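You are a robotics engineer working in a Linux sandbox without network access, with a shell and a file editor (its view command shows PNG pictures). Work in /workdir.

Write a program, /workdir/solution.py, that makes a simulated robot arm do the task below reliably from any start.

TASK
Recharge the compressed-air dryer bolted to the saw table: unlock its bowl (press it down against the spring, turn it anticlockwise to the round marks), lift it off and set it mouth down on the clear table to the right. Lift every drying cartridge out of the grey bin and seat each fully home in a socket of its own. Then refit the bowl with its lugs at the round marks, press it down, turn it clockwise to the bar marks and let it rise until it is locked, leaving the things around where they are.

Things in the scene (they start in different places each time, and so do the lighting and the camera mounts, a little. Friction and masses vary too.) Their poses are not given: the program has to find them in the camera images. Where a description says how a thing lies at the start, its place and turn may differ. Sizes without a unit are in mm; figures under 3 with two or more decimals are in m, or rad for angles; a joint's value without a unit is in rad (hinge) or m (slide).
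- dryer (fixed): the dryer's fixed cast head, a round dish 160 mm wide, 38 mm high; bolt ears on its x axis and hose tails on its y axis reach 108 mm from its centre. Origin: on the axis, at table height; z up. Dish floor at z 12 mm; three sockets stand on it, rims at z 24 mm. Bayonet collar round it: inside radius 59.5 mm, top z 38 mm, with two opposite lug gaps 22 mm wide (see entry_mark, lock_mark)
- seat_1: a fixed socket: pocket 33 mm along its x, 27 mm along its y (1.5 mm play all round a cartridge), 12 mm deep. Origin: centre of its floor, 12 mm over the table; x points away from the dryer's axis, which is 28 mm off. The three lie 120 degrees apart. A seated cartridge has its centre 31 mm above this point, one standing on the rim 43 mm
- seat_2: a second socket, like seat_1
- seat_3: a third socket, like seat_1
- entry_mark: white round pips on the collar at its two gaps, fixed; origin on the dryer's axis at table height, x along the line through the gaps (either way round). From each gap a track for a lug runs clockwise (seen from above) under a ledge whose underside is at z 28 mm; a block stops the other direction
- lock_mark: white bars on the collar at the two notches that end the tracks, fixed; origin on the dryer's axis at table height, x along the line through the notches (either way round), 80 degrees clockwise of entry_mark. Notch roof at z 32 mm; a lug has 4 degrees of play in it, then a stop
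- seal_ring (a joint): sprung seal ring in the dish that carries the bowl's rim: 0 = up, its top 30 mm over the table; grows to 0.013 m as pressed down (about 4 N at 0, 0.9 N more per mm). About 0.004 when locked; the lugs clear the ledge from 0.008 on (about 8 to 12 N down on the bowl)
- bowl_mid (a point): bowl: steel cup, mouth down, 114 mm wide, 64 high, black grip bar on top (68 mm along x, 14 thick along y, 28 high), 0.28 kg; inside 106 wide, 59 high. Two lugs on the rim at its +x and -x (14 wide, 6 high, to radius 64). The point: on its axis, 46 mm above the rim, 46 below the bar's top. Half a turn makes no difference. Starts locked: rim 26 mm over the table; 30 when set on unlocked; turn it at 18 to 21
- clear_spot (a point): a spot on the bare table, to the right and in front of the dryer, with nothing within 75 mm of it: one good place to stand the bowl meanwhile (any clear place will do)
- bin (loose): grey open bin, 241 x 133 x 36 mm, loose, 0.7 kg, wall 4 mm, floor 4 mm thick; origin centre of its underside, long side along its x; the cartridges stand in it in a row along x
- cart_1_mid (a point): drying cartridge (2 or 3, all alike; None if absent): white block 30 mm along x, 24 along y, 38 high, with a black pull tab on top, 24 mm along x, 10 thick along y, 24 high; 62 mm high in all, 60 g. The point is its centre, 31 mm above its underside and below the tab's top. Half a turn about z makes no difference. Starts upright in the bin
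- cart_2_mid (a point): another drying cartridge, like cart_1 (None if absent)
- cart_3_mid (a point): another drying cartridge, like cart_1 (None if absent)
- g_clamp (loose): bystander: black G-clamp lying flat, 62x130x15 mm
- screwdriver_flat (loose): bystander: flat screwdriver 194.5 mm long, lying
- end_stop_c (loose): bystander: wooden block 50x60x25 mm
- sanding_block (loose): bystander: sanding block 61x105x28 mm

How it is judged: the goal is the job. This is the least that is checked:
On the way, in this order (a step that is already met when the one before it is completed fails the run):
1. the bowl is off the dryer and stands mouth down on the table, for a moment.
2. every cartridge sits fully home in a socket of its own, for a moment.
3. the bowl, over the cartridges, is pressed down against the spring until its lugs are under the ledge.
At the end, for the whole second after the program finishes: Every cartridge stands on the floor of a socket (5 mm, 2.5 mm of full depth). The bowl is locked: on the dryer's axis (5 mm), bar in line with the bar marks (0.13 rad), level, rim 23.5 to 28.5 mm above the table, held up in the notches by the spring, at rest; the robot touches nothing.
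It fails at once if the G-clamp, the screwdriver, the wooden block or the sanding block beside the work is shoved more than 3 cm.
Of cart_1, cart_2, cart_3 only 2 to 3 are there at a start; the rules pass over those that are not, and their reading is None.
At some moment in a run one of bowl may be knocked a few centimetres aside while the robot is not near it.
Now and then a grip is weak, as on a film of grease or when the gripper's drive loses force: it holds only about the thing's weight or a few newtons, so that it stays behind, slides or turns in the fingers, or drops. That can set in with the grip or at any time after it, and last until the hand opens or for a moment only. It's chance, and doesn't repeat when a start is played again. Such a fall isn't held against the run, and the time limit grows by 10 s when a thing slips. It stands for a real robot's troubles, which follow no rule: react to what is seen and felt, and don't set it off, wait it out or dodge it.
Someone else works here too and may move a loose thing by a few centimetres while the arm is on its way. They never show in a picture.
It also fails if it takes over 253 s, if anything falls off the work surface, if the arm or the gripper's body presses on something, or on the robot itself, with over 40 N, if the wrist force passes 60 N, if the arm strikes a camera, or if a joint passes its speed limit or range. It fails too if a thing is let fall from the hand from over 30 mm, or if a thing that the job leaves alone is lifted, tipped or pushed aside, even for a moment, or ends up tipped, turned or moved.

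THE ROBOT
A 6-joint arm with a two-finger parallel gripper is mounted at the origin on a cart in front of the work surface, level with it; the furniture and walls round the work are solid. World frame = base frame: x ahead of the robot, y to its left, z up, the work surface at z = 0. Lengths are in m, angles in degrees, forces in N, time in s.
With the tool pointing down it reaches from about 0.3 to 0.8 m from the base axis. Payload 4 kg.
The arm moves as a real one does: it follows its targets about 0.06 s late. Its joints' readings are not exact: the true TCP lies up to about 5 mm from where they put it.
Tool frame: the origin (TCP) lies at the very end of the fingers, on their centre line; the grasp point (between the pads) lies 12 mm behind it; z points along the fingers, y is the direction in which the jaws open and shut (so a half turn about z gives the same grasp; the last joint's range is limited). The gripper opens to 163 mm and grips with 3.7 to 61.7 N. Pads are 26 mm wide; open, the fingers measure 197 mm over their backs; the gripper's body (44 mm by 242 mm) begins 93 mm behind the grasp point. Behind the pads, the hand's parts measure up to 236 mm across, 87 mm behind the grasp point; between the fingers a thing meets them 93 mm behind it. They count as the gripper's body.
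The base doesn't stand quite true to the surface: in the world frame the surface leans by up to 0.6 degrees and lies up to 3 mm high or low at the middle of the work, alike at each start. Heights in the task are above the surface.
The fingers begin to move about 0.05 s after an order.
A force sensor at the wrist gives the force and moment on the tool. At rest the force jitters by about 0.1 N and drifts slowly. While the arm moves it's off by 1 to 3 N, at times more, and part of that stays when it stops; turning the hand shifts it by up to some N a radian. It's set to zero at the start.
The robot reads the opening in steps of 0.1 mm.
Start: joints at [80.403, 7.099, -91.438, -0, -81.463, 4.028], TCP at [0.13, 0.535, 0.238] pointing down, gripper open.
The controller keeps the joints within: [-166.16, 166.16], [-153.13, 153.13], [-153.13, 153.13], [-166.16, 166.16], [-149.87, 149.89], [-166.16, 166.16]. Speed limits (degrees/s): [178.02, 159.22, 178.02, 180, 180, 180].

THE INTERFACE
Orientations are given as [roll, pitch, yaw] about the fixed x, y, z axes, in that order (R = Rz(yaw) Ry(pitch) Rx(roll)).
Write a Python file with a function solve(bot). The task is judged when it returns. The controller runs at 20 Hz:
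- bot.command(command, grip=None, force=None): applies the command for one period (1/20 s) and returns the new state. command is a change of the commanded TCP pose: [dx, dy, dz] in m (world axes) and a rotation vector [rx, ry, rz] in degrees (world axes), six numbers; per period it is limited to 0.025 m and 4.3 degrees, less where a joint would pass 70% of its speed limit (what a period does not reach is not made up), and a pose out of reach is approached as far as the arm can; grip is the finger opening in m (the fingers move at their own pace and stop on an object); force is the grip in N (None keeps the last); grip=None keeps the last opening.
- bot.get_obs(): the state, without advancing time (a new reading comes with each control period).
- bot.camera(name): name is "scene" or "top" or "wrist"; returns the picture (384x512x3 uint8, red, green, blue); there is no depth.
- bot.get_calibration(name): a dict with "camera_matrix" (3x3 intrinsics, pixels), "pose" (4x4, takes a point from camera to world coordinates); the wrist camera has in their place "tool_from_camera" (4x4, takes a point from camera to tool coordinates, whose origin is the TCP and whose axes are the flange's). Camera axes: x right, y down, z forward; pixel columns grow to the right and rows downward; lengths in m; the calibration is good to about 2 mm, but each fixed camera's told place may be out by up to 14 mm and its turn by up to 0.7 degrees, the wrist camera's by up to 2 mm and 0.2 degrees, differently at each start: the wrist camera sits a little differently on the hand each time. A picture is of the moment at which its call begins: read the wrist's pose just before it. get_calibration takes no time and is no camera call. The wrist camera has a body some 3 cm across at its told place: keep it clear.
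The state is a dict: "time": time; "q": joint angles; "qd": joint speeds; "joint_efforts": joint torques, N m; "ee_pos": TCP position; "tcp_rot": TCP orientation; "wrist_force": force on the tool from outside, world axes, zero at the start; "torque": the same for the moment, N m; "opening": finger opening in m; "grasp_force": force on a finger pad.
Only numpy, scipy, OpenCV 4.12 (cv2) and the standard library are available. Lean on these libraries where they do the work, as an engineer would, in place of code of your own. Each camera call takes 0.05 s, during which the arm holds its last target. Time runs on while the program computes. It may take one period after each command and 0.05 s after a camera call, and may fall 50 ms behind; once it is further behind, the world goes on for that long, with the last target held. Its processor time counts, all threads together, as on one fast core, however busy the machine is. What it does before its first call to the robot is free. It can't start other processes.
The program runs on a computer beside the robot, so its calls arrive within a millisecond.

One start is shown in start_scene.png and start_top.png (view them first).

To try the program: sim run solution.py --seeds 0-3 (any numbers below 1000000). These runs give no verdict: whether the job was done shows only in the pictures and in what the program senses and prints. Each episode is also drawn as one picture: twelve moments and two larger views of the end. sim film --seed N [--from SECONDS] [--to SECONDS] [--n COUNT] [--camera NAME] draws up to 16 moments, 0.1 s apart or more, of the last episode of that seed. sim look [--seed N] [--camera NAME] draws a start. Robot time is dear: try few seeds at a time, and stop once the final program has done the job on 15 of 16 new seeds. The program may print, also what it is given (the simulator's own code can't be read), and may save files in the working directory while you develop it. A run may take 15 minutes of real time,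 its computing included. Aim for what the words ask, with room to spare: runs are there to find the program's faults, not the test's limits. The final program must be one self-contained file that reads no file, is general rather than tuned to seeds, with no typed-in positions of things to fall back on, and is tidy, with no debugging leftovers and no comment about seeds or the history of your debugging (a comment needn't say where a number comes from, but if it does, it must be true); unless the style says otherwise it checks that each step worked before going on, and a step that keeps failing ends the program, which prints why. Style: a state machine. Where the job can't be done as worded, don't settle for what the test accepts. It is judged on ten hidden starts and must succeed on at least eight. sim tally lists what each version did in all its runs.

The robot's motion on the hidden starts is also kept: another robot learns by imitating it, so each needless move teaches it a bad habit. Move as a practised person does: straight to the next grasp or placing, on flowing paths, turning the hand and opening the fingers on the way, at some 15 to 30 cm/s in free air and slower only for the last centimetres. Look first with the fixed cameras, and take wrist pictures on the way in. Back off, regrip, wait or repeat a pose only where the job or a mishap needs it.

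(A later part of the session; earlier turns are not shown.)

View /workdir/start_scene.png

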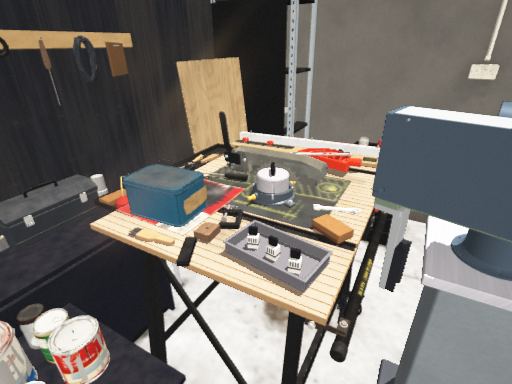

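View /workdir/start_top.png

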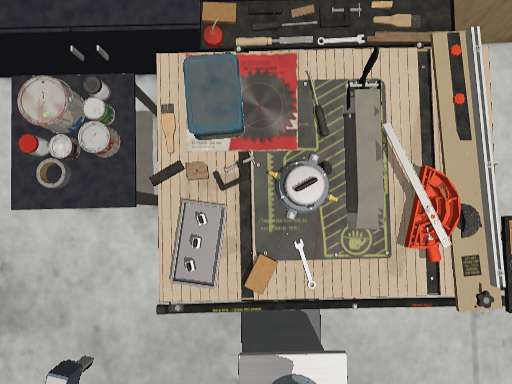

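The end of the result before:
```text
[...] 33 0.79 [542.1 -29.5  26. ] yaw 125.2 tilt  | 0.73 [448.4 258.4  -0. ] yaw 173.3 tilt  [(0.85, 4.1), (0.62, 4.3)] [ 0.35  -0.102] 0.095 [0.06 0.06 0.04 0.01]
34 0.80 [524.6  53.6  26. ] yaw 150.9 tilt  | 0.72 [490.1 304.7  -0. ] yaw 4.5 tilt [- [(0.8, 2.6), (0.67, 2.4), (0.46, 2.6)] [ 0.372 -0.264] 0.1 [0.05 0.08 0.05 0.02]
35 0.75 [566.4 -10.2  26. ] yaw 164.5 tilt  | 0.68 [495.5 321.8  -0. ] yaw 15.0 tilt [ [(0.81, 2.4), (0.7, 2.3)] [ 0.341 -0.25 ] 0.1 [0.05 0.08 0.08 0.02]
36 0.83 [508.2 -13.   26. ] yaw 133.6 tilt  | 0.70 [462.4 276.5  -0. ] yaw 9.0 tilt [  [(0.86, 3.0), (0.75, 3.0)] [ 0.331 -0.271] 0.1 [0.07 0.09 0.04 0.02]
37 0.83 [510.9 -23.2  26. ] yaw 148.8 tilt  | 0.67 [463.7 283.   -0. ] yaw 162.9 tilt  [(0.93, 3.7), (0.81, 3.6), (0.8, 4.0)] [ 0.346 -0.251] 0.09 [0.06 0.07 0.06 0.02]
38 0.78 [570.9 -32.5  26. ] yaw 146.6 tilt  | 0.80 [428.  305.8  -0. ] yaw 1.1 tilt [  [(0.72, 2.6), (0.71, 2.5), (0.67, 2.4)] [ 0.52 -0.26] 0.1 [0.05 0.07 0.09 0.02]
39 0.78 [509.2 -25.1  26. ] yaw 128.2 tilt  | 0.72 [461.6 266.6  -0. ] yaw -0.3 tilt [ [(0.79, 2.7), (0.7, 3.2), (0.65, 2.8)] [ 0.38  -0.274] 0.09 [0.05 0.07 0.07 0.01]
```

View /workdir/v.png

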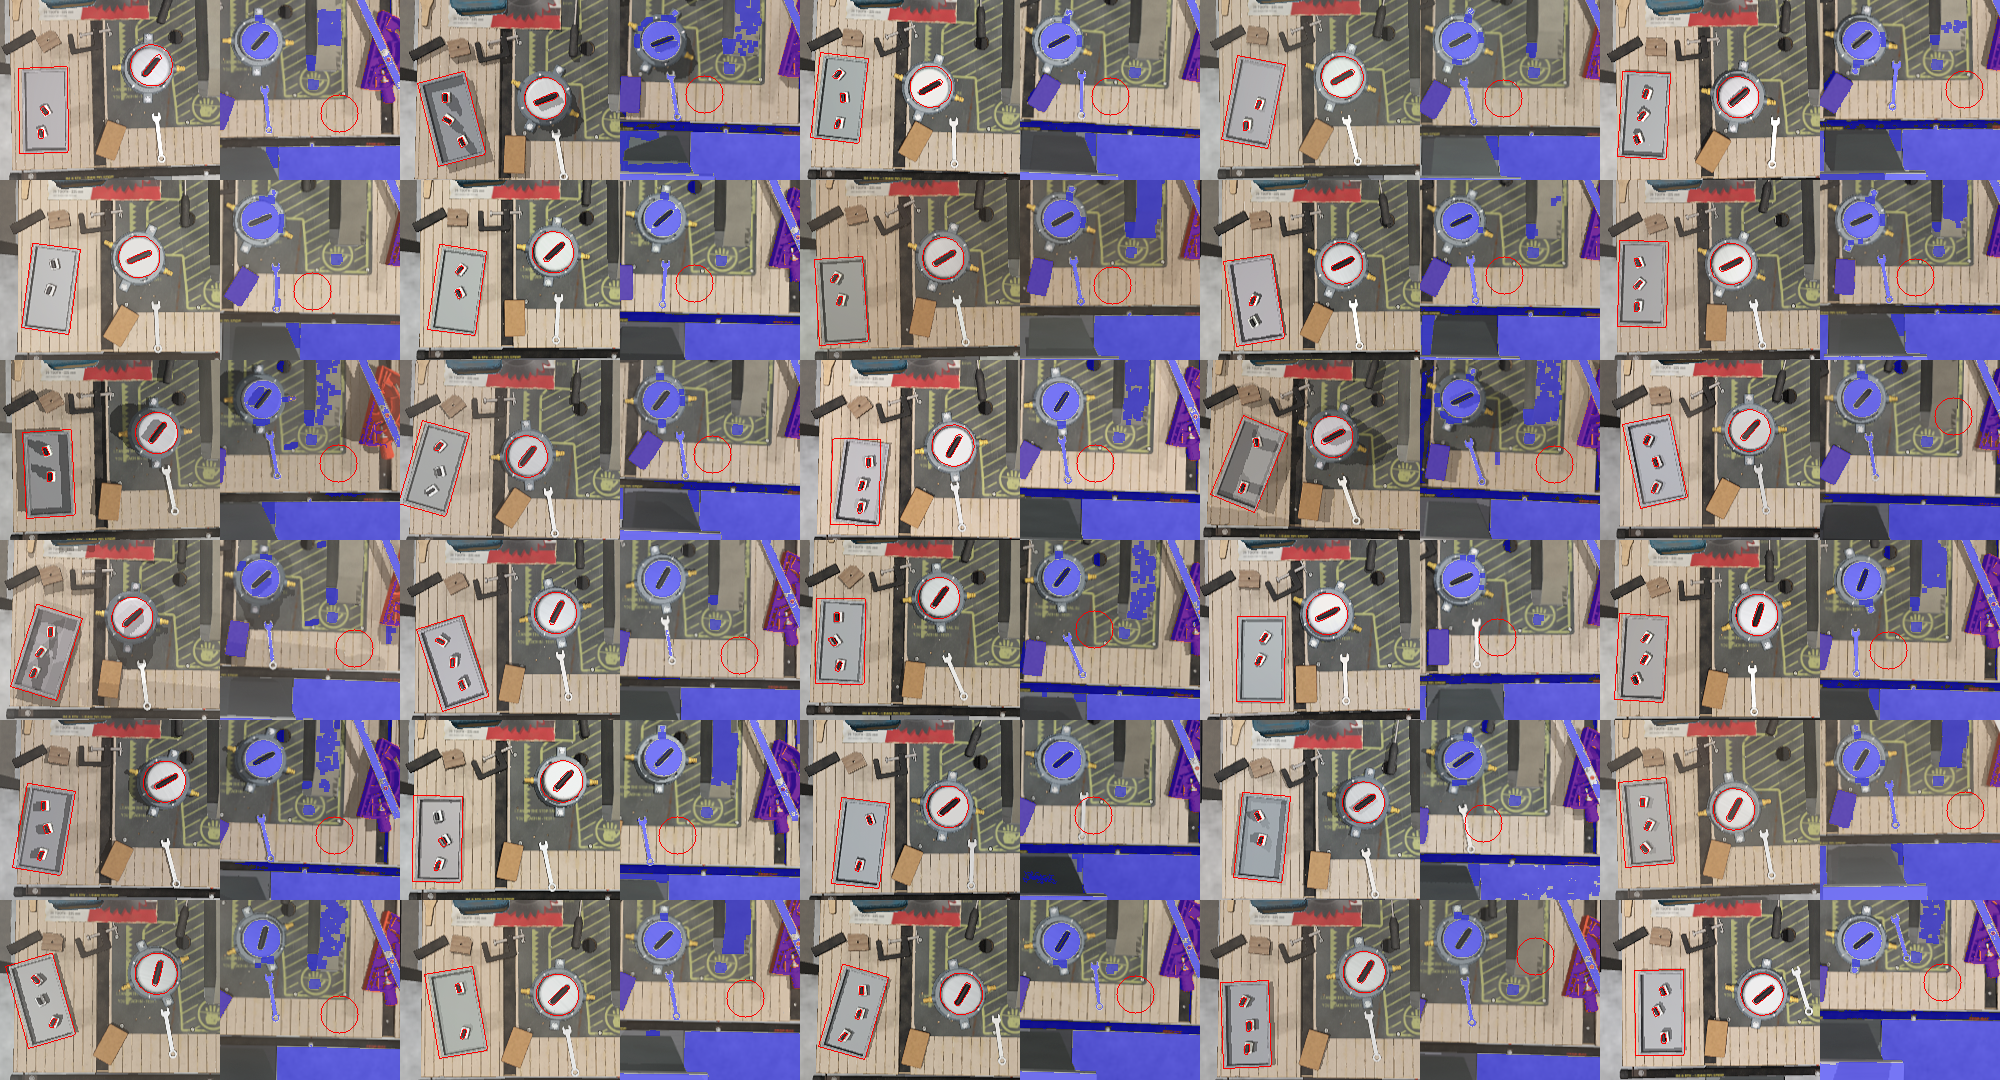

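```bash
cd /workdir; cat > m.py <<'E'
from dev.u import *
cal=pickle.load(open('data/start_0.pkl','rb'))['top'][1]
out=[]
for s in range(10,40):
    im=cv2.imread(f'data/look/top_{s}.png')[...,::-1].astype(float)
    v=View(im.astype(np.uint8),cal['camera_matrix'],cal['pose'])
    b=survey(v,BOWL,.026,range(0,180,15)); bn=survey(blueness(v),BIN,0,range(0,180,6))
    w=np.median(im[270:285,330:390].reshape(-1,3),0); g=np.median(im[130:190,363:373].reshape(-1,3),0); pl=np.median(im[170:240,315:335].reshape(-1,3),0)
    sp=im[245:290,275:320].reshape(-1,3); sp=np.median(sp[np.argsort(-sp[:,2])[:60]],0)
    f=lambda c:'%s(%.2f %.2f %.2f)'%(c.astype(int),c[1]/w[1],c[0]/c[1]*w[1]/w[0],c[2]/c[1]*w[1]/w[2])
    print(s,w,'guard',f(g),'plate',f(pl),'span',f(sp))
    c=v.project(bn.pose[:3,3]).astype(int); out.append(cv2.resize(v.rgb[c[1]-42:c[1]+42,c[0]-28:c[0]+28],None,fx=3.5,fy=3.5,interpolation=0))
save('v.png',grid(out,10))
E
python3 m.py
```

View /workdir/v.png

```text
10 [207. 189. 169.] guard [170 162 146](0.86 0.96 1.01) plate [107 106 100](0.56 0.92 1.06) span [255 255 255](1.35 0.91 1.12)
11 [193. 175. 156.] guard [154 147 131](0.84 0.95 1.00) plate [92 90 86](0.51 0.93 1.07) span [244 243 241](1.39 0.91 1.11)
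12 [206. 190. 170.] guard [150 142 126](0.75 0.97 0.99) plate [101 101  96](0.53 0.92 1.06) span [247 246 244](1.29 0.93 1.11)
13 [197. 182. 163.] guard [157 152 136](0.84 0.95 1.00) plate [102 102  97](0.56 0.92 1.06) span [255 255 253](1.40 0.92 1.11)
14 [209. 191. 170.] guard [165 156 139](0.82 0.97 1.00) plate [103 101  95](0.53 0.93 1.06) span [255 255 255](1.34 0.91 1.12)
15 [217. 200. 178.] guard [142 135 120](0.68 0.97 1.00) plate [114 112 106](0.56 0.94 1.06) span [235 233 231](1.17 0.93 1.11)
16 [212. 196. 174.] guard [144 139 124](0.71 0.96 1.00) plate [104 104  98](0.53 0.92 1.06) span [242 243 241](1.24 0.92 1.12)
17 [187. 167. 143.] guard [136 132 118](0.79 0.92 1.04) plate [93 90 81](0.54 0.92 1.05) span [228 230 227](1.38 0.89 1.15)
18 [194. 177. 156.] guard [150 143 126](0.81 0.96 1.00) plate [93 92 86](0.52 0.92 1.06) span [255 255 255](1.44 0.91 1.13)
19 [198. 180. 161.] guard [150 144 131](0.80 0.95 1.02) plate [95 94 89](0.52 0.92 1.06) span [244 244 246](1.36 0.91 1.13)
20 [186. 170. 151.] guard [144 137 122](0.81 0.96 1.00) plate [101 100  94](0.59 0.92 1.06) span [232 231 226](1.36 0.92 1.10)
21 [200. 183. 164.] guard [148 142 128](0.78 0.95 1.01) plate [98 97 93](0.53 0.92 1.07) span [244 243 242](1.33 0.92 1.11)
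22 [219. 199. 177.] guard [146 140 127](0.70 0.95 1.02) plate [109 106  99](0.53 0.93 1.06) span [243 242 243](1.22 0.91 1.13)
23 [186. 167. 145.] guard [142 133 116](0.80 0.96 1.00) plate [84 83 77](0.50 0.91 1.07) span [242 239 234](1.43 0.91 1.13)
24 [207. 189. 171.] guard [127 119 106](0.63 0.97 0.98) plate [104 102  96](0.54 0.93 1.04) span [219 217 217](1.15 0.92 1.11)
25 [196. 178. 157.] guard [161 153 137](0.86 0.96 1.02) plate [107 105  99](0.59 0.93 1.07) span [250 249 245](1.40 0.91 1.12)
26 [199. 184. 167.] guard [149 142 127](0.77 0.97 0.99) plate [ 99 101  96](0.55 0.91 1.05) span [245 244 242](1.33 0.93 1.09)
27 [194. 178. 158.] guard [142 136 121](0.76 0.96 1.00) plate [92 92 86](0.52 0.92 1.05) span [239 239 236](1.34 0.92 1.11)
28 [204. 189. 173.] guard [152 143 127](0.76 0.98 0.97) plate [100 101  98](0.53 0.92 1.06) span [252 248 245](1.31 0.94 1.08)
29 [200. 181. 160.] guard [158 151 134](0.83 0.95 1.00) plate [98 96 88](0.53 0.92 1.04) span [255 255 255](1.41 0.91 1.13)
30 [190. 174. 157.] guard [149 144 130](0.83 0.95 1.00) plate [105 110  93](0.63 0.87 0.94) span [243 244 243](1.40 0.91 1.10)
31 [208. 193. 171.] guard [148 145 131](0.75 0.95 1.02) plate [112 113 101](0.59 0.92 1.01) span [245 248 248](1.28 0.92 1.13)
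32 [199. 186. 169.] guard [126 120 106](0.65 0.98 0.97) plate [94 96 92](0.52 0.92 1.05) span [221 220 218](1.18 0.94 1.09)
33 [210. 196. 180.] guard [146 137 122](0.70 0.99 0.97) plate [112 117 108](0.60 0.89 1.01) span [242 240 236](1.22 0.94 1.07)
34 [207. 188. 166.] guard [145 139 125](0.74 0.95 1.02) plate [109 106  97](0.56 0.93 1.04) span [237 237 236](1.26 0.91 1.13)
35 [197. 180. 159.] guard [146 142 129](0.79 0.94 1.03) plate [101 100  94](0.56 0.92 1.06) span [240 242 242](1.34 0.91 1.13)
36 [207. 189. 166.] guard [141 136 122](0.72 0.95 1.02) plate [110 109 100](0.58 0.92 1.04) span [233 234 233](1.24 0.91 1.14)
37 [197.  181.  159.5] guard [136 130 114](0.72 0.96 1.00) plate [96 97 90](0.54 0.91 1.05) span [202 188 169](1.04 0.99 1.02)
38 [197. 180. 161.] guard [134 127 114](0.71 0.96 1.00) plate [99 99 93](0.55 0.91 1.05) span [227 226 226](1.26 0.92 1.12)
39 [214. 196. 177.] guard [147 141 129](0.72 0.95 1.01) plate [118 118 108](0.60 0.92 1.01) span [220 204 202](1.04 0.99 1.09)
```

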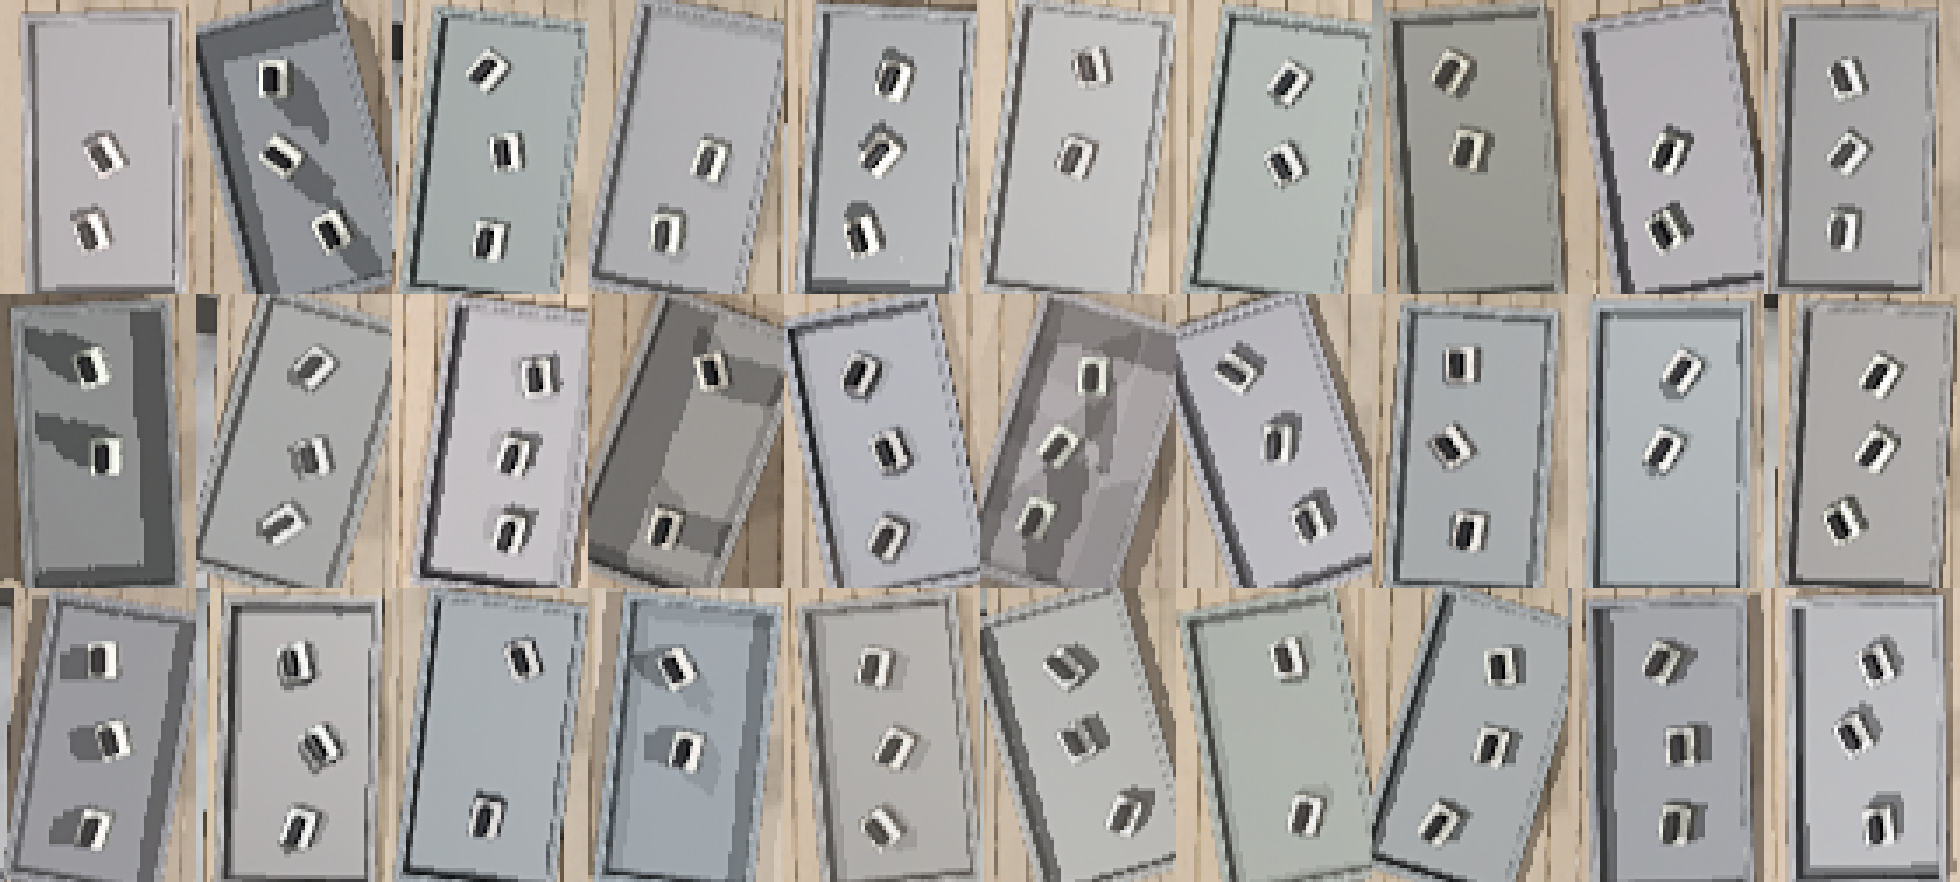

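```bash
cd /workdir; python3 - <<'EOF'
s=open('dev/vision.py').read()
s=s.replace("def slide(view, shape, poses, radius, shrink=2):","def slide(view, shape, poses, radius, shrink=2, peaks=1):")
s=s.replace('''        _, best, _, place = cv2.minMaxLoc(total)
        there = view.back_project(view.project(anchor) + (np.array(place) - span) * shrink, anchor[2])
        matches.append(Match(best / len(bins), moved_to(pose, pose[:3, 3] + there - anchor)))
''','''        for _ in range(peaks):
            _, best, _, place = cv2.minMaxLoc(total)
            cv2.circle(total, place, int(0.02 * view.scale(anchor) / shrink), 0, -1)
            there = view.back_project(view.project(anchor) + (np.array(place) - span) * shrink, anchor[2])
            matches.append(Match(best / len(bins), moved_to(pose, pose[:3, 3] + there - anchor)))
''')
s=s.replace("(25, 33, 43, 55, 70, 90)","(25, 33, 43, 55, 70, 90, 120)")
a=s.index("def cartridges_in_bin")
s=s[:a]+'''def in_bin(bin_pose, point, margin=0.0):
    return bool((np.abs(apply(np.linalg.inv(bin_pose), point)[:2]) < np.array([0.1165, 0.0625]) - margin).all())


def cartridges_in_bin(view, bin_pose):
    """Matches of the cartridges that stand in the bin."""
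    floor = apply(bin_pose, (0, 0, 0.004))
    rough = slide(view, CARTRIDGE, [frame(floor, yaw) for yaw in range(0, 180, 20)], 0.11, 1, 5)
    rough = distinct([match for match in rough if match.score and in_bin(bin_pose, match.pose[:3, 3], 0.01)])
    fits = [fit([view], CARTRIDGE, match.pose, (3, 3, 0.1, *LEVEL, 10), (2, 2)) for match in rough[:4]]
    print([(round(r.score,2),round(f.score,2),round(contrast(view,CARTRIDGE,f.pose),1)) for r,f in zip(rough,fits)],end=' ')
    return [match for match in fits if match.score > 0.45 and contrast(view, CARTRIDGE, match.pose) > 1.7]


def free_spot(view, dryer):
    """A roomy place of bare table to the right and in front of the dryer, and its room.

    Bare table is grooved wood or the saw's dark plate with its painted lines. Things and the
    table's edge are white, orange, black or plain; colours are taken relative to the wood's.
    """
    cell = 0.003
    steps = np.arange(-140, 30) * cell
    offsets = np.stack([*np.meshgrid(steps, steps, indexing="ij"), np.zeros((len(steps),) * 2)], -1)
    rgb = view.sample(view.rgb, view.project(dryer + offsets)).astype(np.float32) + 1
    red, green, blue = cv2.split(rgb)
    wood = rgb[(red > 1.05 * green) & (red < 1.17 * green) & (green > 1.06 * blue) & (green < 1.22 * blue)]
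    if len(wood) < 500:
        return None, 0.0
    red, green, blue = cv2.split(rgb / np.percentile(wood, 70, axis=0).astype(np.float32))
    window = np.ones((9, 9))
    smooth = cv2.dilate(green, window) < 1.15 * cv2.erode(green, window)
    plain = cv2.dilate((smooth & (green > 0.6) & (green < 0.92)).astype(np.uint8), window) > 0
    white = (blue > 1.12) & (blue > 1.04 * green)
    orange = (red > 1.09 * green) & (blue < 0.85 * green)
    black = (green < 0.3) & (blue > 0.9 * green)
    things = plain | white | orange | black
    _, labels, stats, _ = cv2.connectedComponentsWithStats(things.astype(np.uint8))
    things &= stats[labels, 4] * cell ** 2 > 0.02 ** 2
    room = cv2.distanceTransform(np.pad(~things, 1).astype(np.uint8), cv2.DIST_L2, 5)[1:-1, 1:-1] * cell
    away = np.linalg.norm(offsets, axis=-1)
    room = np.minimum(room, away - 0.108)
    wanted = (offsets[..., 0] < -0.05) & (offsets[..., 1] < -0.05)
    wanted &= np.linalg.norm(dryer + offsets, axis=-1) > REACH[0] + 0.05
    merit = np.minimum(room, 0.105) - 0.05 * away - 0.15 * offsets[..., 0]
    best = np.unravel_index(np.argmax(np.where(wanted, merit, -1)), room.shape)
    global DBG; DBG = (things, view.sample(view.rgb, view.project(dryer + offsets)), best)
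    return dryer + offsets[best], float(room[best])
'''
open('dev/vision.py','w').write(s)
EOF
cat > t_top.py <<'E'
from dev.u import *
import dev.vision as V, time
cal=pickle.load(open('data/start_0.pkl','rb'))['top'][1]
out=[]
for s in range(10,40):
    v=View(cv2.imread(f'data/look/top_{s}.png')[...,::-1].copy(),cal['camera_matrix'],cal['pose']); t=time.time()
    b=survey(v,BOWL,.026,range(0,180,15)); t1=time.time(); bn=survey(blueness(v),BIN,0,range(0,180,6)); t2=time.time()
    cs=cartridges_in_bin(v,bn.pose); t3=time.time(); sp,room=free_spot(v,b.pose[:3,3]*(1,1,0))
    print(s,len(cs),sp[:2].round(3),round(room,3),np.diff([t,t1,t2,t3,time.time()]).round(2))
    th,rgb,best=V.DBG; rgb=rgb.copy(); rgb[th]=rgb[th]//2+np.uint8([0,0,127]); cv2.circle(rgb,(int(best[1]),int(best[0])),19,(255,0,0)); 
    im=v.rgb.copy()
    for sh,m in [(BIN,bn),(BOWL,b)]+[(CARTRIDGE[:1],c) for c in cs]:
        for p in sh: cv2.polylines(im,[np.round(v.hull(p,m.pose)).astype(np.int32)],True,(255,0,0))
    out.append(np.hstack([im[135:305,140:360],rgb[::-1,::-1]]))
save('v.png',grid(out,5))
E
python3 t_top.py
```

View /workdir/v.png

```text
[(0.7, 0.48, 2.7), (0.61, 0.52, 2.5), (0.31, 0.3, 1.3), (0.3, 0.19, 1.6)] 10 2 [ 0.359 -0.213] 0.081 [0.05 0.06 0.03 0.01]
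[(0.81, 0.6, 4.5), (0.78, 0.59, 3.9), (0.75, 0.65, 4.5), (0.4, 0.29, 1.5)] 11 3 [ 0.361 -0.091] 0.07 [0.04 0.06 0.04 0.01]
[(0.73, 0.68, 3.5), (0.72, 0.58, 3.1), (0.62, 0.6, 2.9), (0.35, 0.24, 1.8)] 12 3 [ 0.364 -0.097] 0.09 [0.05 0.08 0.05 0.01]
[(0.75, 0.68, 2.4), (0.73, 0.88, 2.6), (0.34, 0.29, 1.9), (0.3, 0.3, 1.4)] 13 2 [ 0.373 -0.115] 0.105 [0.05 0.05 0.04 0.01]
[(0.79, 0.82, 2.9), (0.73, 0.58, 3.6), (0.71, 0.81, 3.0), (0.42, 0.33, 1.6)] 14 3 [ 0.365 -0.173] 0.105 [0.04 0.05 0.04 0.01]
[(0.68, 0.72, 2.3), (0.53, 0.61, 2.2), (0.42, 0.33, 1.7), (0.27, 0.31, 1.0)] 15 2 [ 0.322 -0.154] 0.078 [0.04 0.06 0.03 0.01]
[(0.78, 0.88, 3.5), (0.71, 0.59, 3.0), (0.34, 0.44, 1.3), (0.33, 0.3, 1.5)] 16 2 [ 0.412 -0.118] 0.089 [0.04 0.06 0.03 0.01]
[(0.81, 0.67, 2.7), (0.77, 0.81, 2.9), (0.38, 0.25, 1.9), (0.33, 0.34, 1.0)] 17 2 [ 0.371 -0.138] 0.105 [0.04 0.06 0.03 0.01]
[(0.72, 0.81, 3.5), (0.69, 0.62, 3.3), (0.48, 0.38, 2.3), (0.44, 0.42, 2.4)] 18 2 [ 0.382 -0.12 ] 0.105 [0.04 0.05 0.03 0.01]
[(0.76, 0.74, 2.7), (0.73, 0.62, 2.4), (0.6, 0.55, 2.9), (0.31, 0.32, 1.4)] 19 3 [ 0.383 -0.124] 0.105 [0.04 0.05 0.04 0.01]
[(0.79, 0.86, 4.5), (0.73, 0.77, 4.4), (0.38, 0.28, 1.0), (0.37, 0.44, 1.3)] 20 2 [ 0.365 -0.296] 0.076 [0.04 0.05 0.04 0.01]
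[(0.77, 0.72, 2.6), (0.74, 0.68, 2.5), (0.61, 0.61, 1.9), (0.35, 0.36, 1.4)] 21 3 [ 0.356 -0.092] 0.093 [0.04 0.06 0.04 0.01]
[(0.72, 0.68, 3.0), (0.71, 0.74, 3.0), (0.62, 0.62, 3.5), (0.51, 0.4, 2.2)] 22 3 [ 0.381 -0.115] 0.082 [0.04 0.05 0.03 0.01]
[(0.76, 0.69, 3.6), (0.59, 0.53, 3.8), (0.4, 0.52, 1.7), (0.38, 0.54, 1.9)] 23 3 [ 0.409 -0.084] 0.095 [0.04 0.05 0.03 0.01]
[(0.71, 0.85, 2.8), (0.65, 0.7, 3.3), (0.63, 0.64, 3.6), (0.42, 0.37, 1.6)] 24 3 [ 0.39  -0.183] 0.102 [0.05 0.07 0.04 0.01]
[(0.84, 0.73, 2.4), (0.83, 0.81, 2.6), (0.77, 0.78, 2.9), (0.39, 0.46, 1.6)] 25 3 [ 0.371 -0.144] 0.106 [0.05 0.07 0.05 0.01]
[(0.66, 0.64, 2.4), (0.64, 0.68, 2.3), (0.6, 0.74, 2.7), (0.49, 0.38, 2.1)] 26 3 [ 0.389 -0.14 ] 0.098 [0.06 0.07 0.04 0.01]
[(0.75, 0.59, 2.5), (0.72, 0.52, 3.2), (0.66, 0.81, 2.2), (0.36, 0.42, 1.8)] 27 3 [ 0.422 -0.104] 0.095 [0.05 0.06 0.04 0.01]
[(0.81, 0.81, 3.9), (0.74, 0.85, 3.7), (0.37, 0.31, 1.0), (0.27, 0.25, 1.2)] 28 2 [ 0.384 -0.087] 0.105 [0.05 0.09 0.04 0.01]
[(0.77, 0.79, 4.3), (0.74, 0.72, 4.3), (0.64, 0.52, 3.6), (0.46, 0.46, 1.7)] 29 4 [ 0.402 -0.147] 0.079 [0.05 0.06 0.04 0.01]
[(0.8, 0.81, 3.2), (0.69, 0.6, 3.3), (0.68, 0.64, 3.0), (0.5, 0.65, 1.5)] 30 3 [ 0.39  -0.163] 0.105 [0.05 0.07 0.04 0.01]
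[(0.74, 0.78, 3.3), (0.71, 0.68, 2.0), (0.69, 0.58, 1.9), (0.42, 0.28, 1.2)] 31 3 [ 0.384 -0.155] 0.106 [0.06 0.06 0.04 0.01]
[(0.72, 0.58, 3.8), (0.57, 0.72, 3.7), (0.37, 0.32, 2.1), (0.35, 0.25, 1.5)] 32 2 [ 0.351 -0.273] 0.081 [0.04 0.06 0.04 0.01]
[(0.81, 0.86, 4.1), (0.74, 0.7, 3.9), (0.36, 0.29, 1.5), (0.32, 0.33, 1.5)] 33 2 [ 0.377 -0.138] 0.088 [0.04 0.06 0.04 0.01]
[(0.73, 0.67, 2.4), (0.68, 0.74, 2.7), (0.59, 0.64, 2.6), (0.32, 0.24, 1.7)] 34 3 [ 0.375 -0.165] 0.105 [0.05 0.06 0.05 0.01]
[(0.64, 0.76, 2.2), (0.61, 0.85, 2.2), (0.52, 0.6, 2.1), (0.49, 0.57, 1.9)] 35 4 [ 0.338 -0.286] 0.087 [0.04 0.06 0.04 0.01]
[(0.75, 0.85, 3.0), (0.63, 0.74, 2.9), (0.37, 0.2, 1.5), (0.33, 0.45, 1.5)] 36 2 [ 0.361 -0.217] 0.105 [0.05 0.06 0.04 0.01]
[(0.8, 0.76, 3.7), (0.74, 0.85, 3.5), (0.62, 0.76, 4.0), (0.43, 0.5, 1.7)] 37 3 [ 0.337 -0.224] 0.075 [0.05 0.07 0.04 0.01]
[(0.66, 0.62, 2.4), (0.64, 0.77, 2.5), (0.62, 0.71, 2.6), (0.47, 0.41, 1.7)] 38 3 [ 0.382 -0.155] 0.089 [0.05 0.06 0.04 0.01]
[(0.7, 0.72, 3.6), (0.7, 0.73, 2.8), (0.64, 0.65, 2.9), (0.45, 0.58, 1.7)] 39 4 [ 0.38  -0.232] 0.088 [0.05 0.07 0.07 0.01]
```

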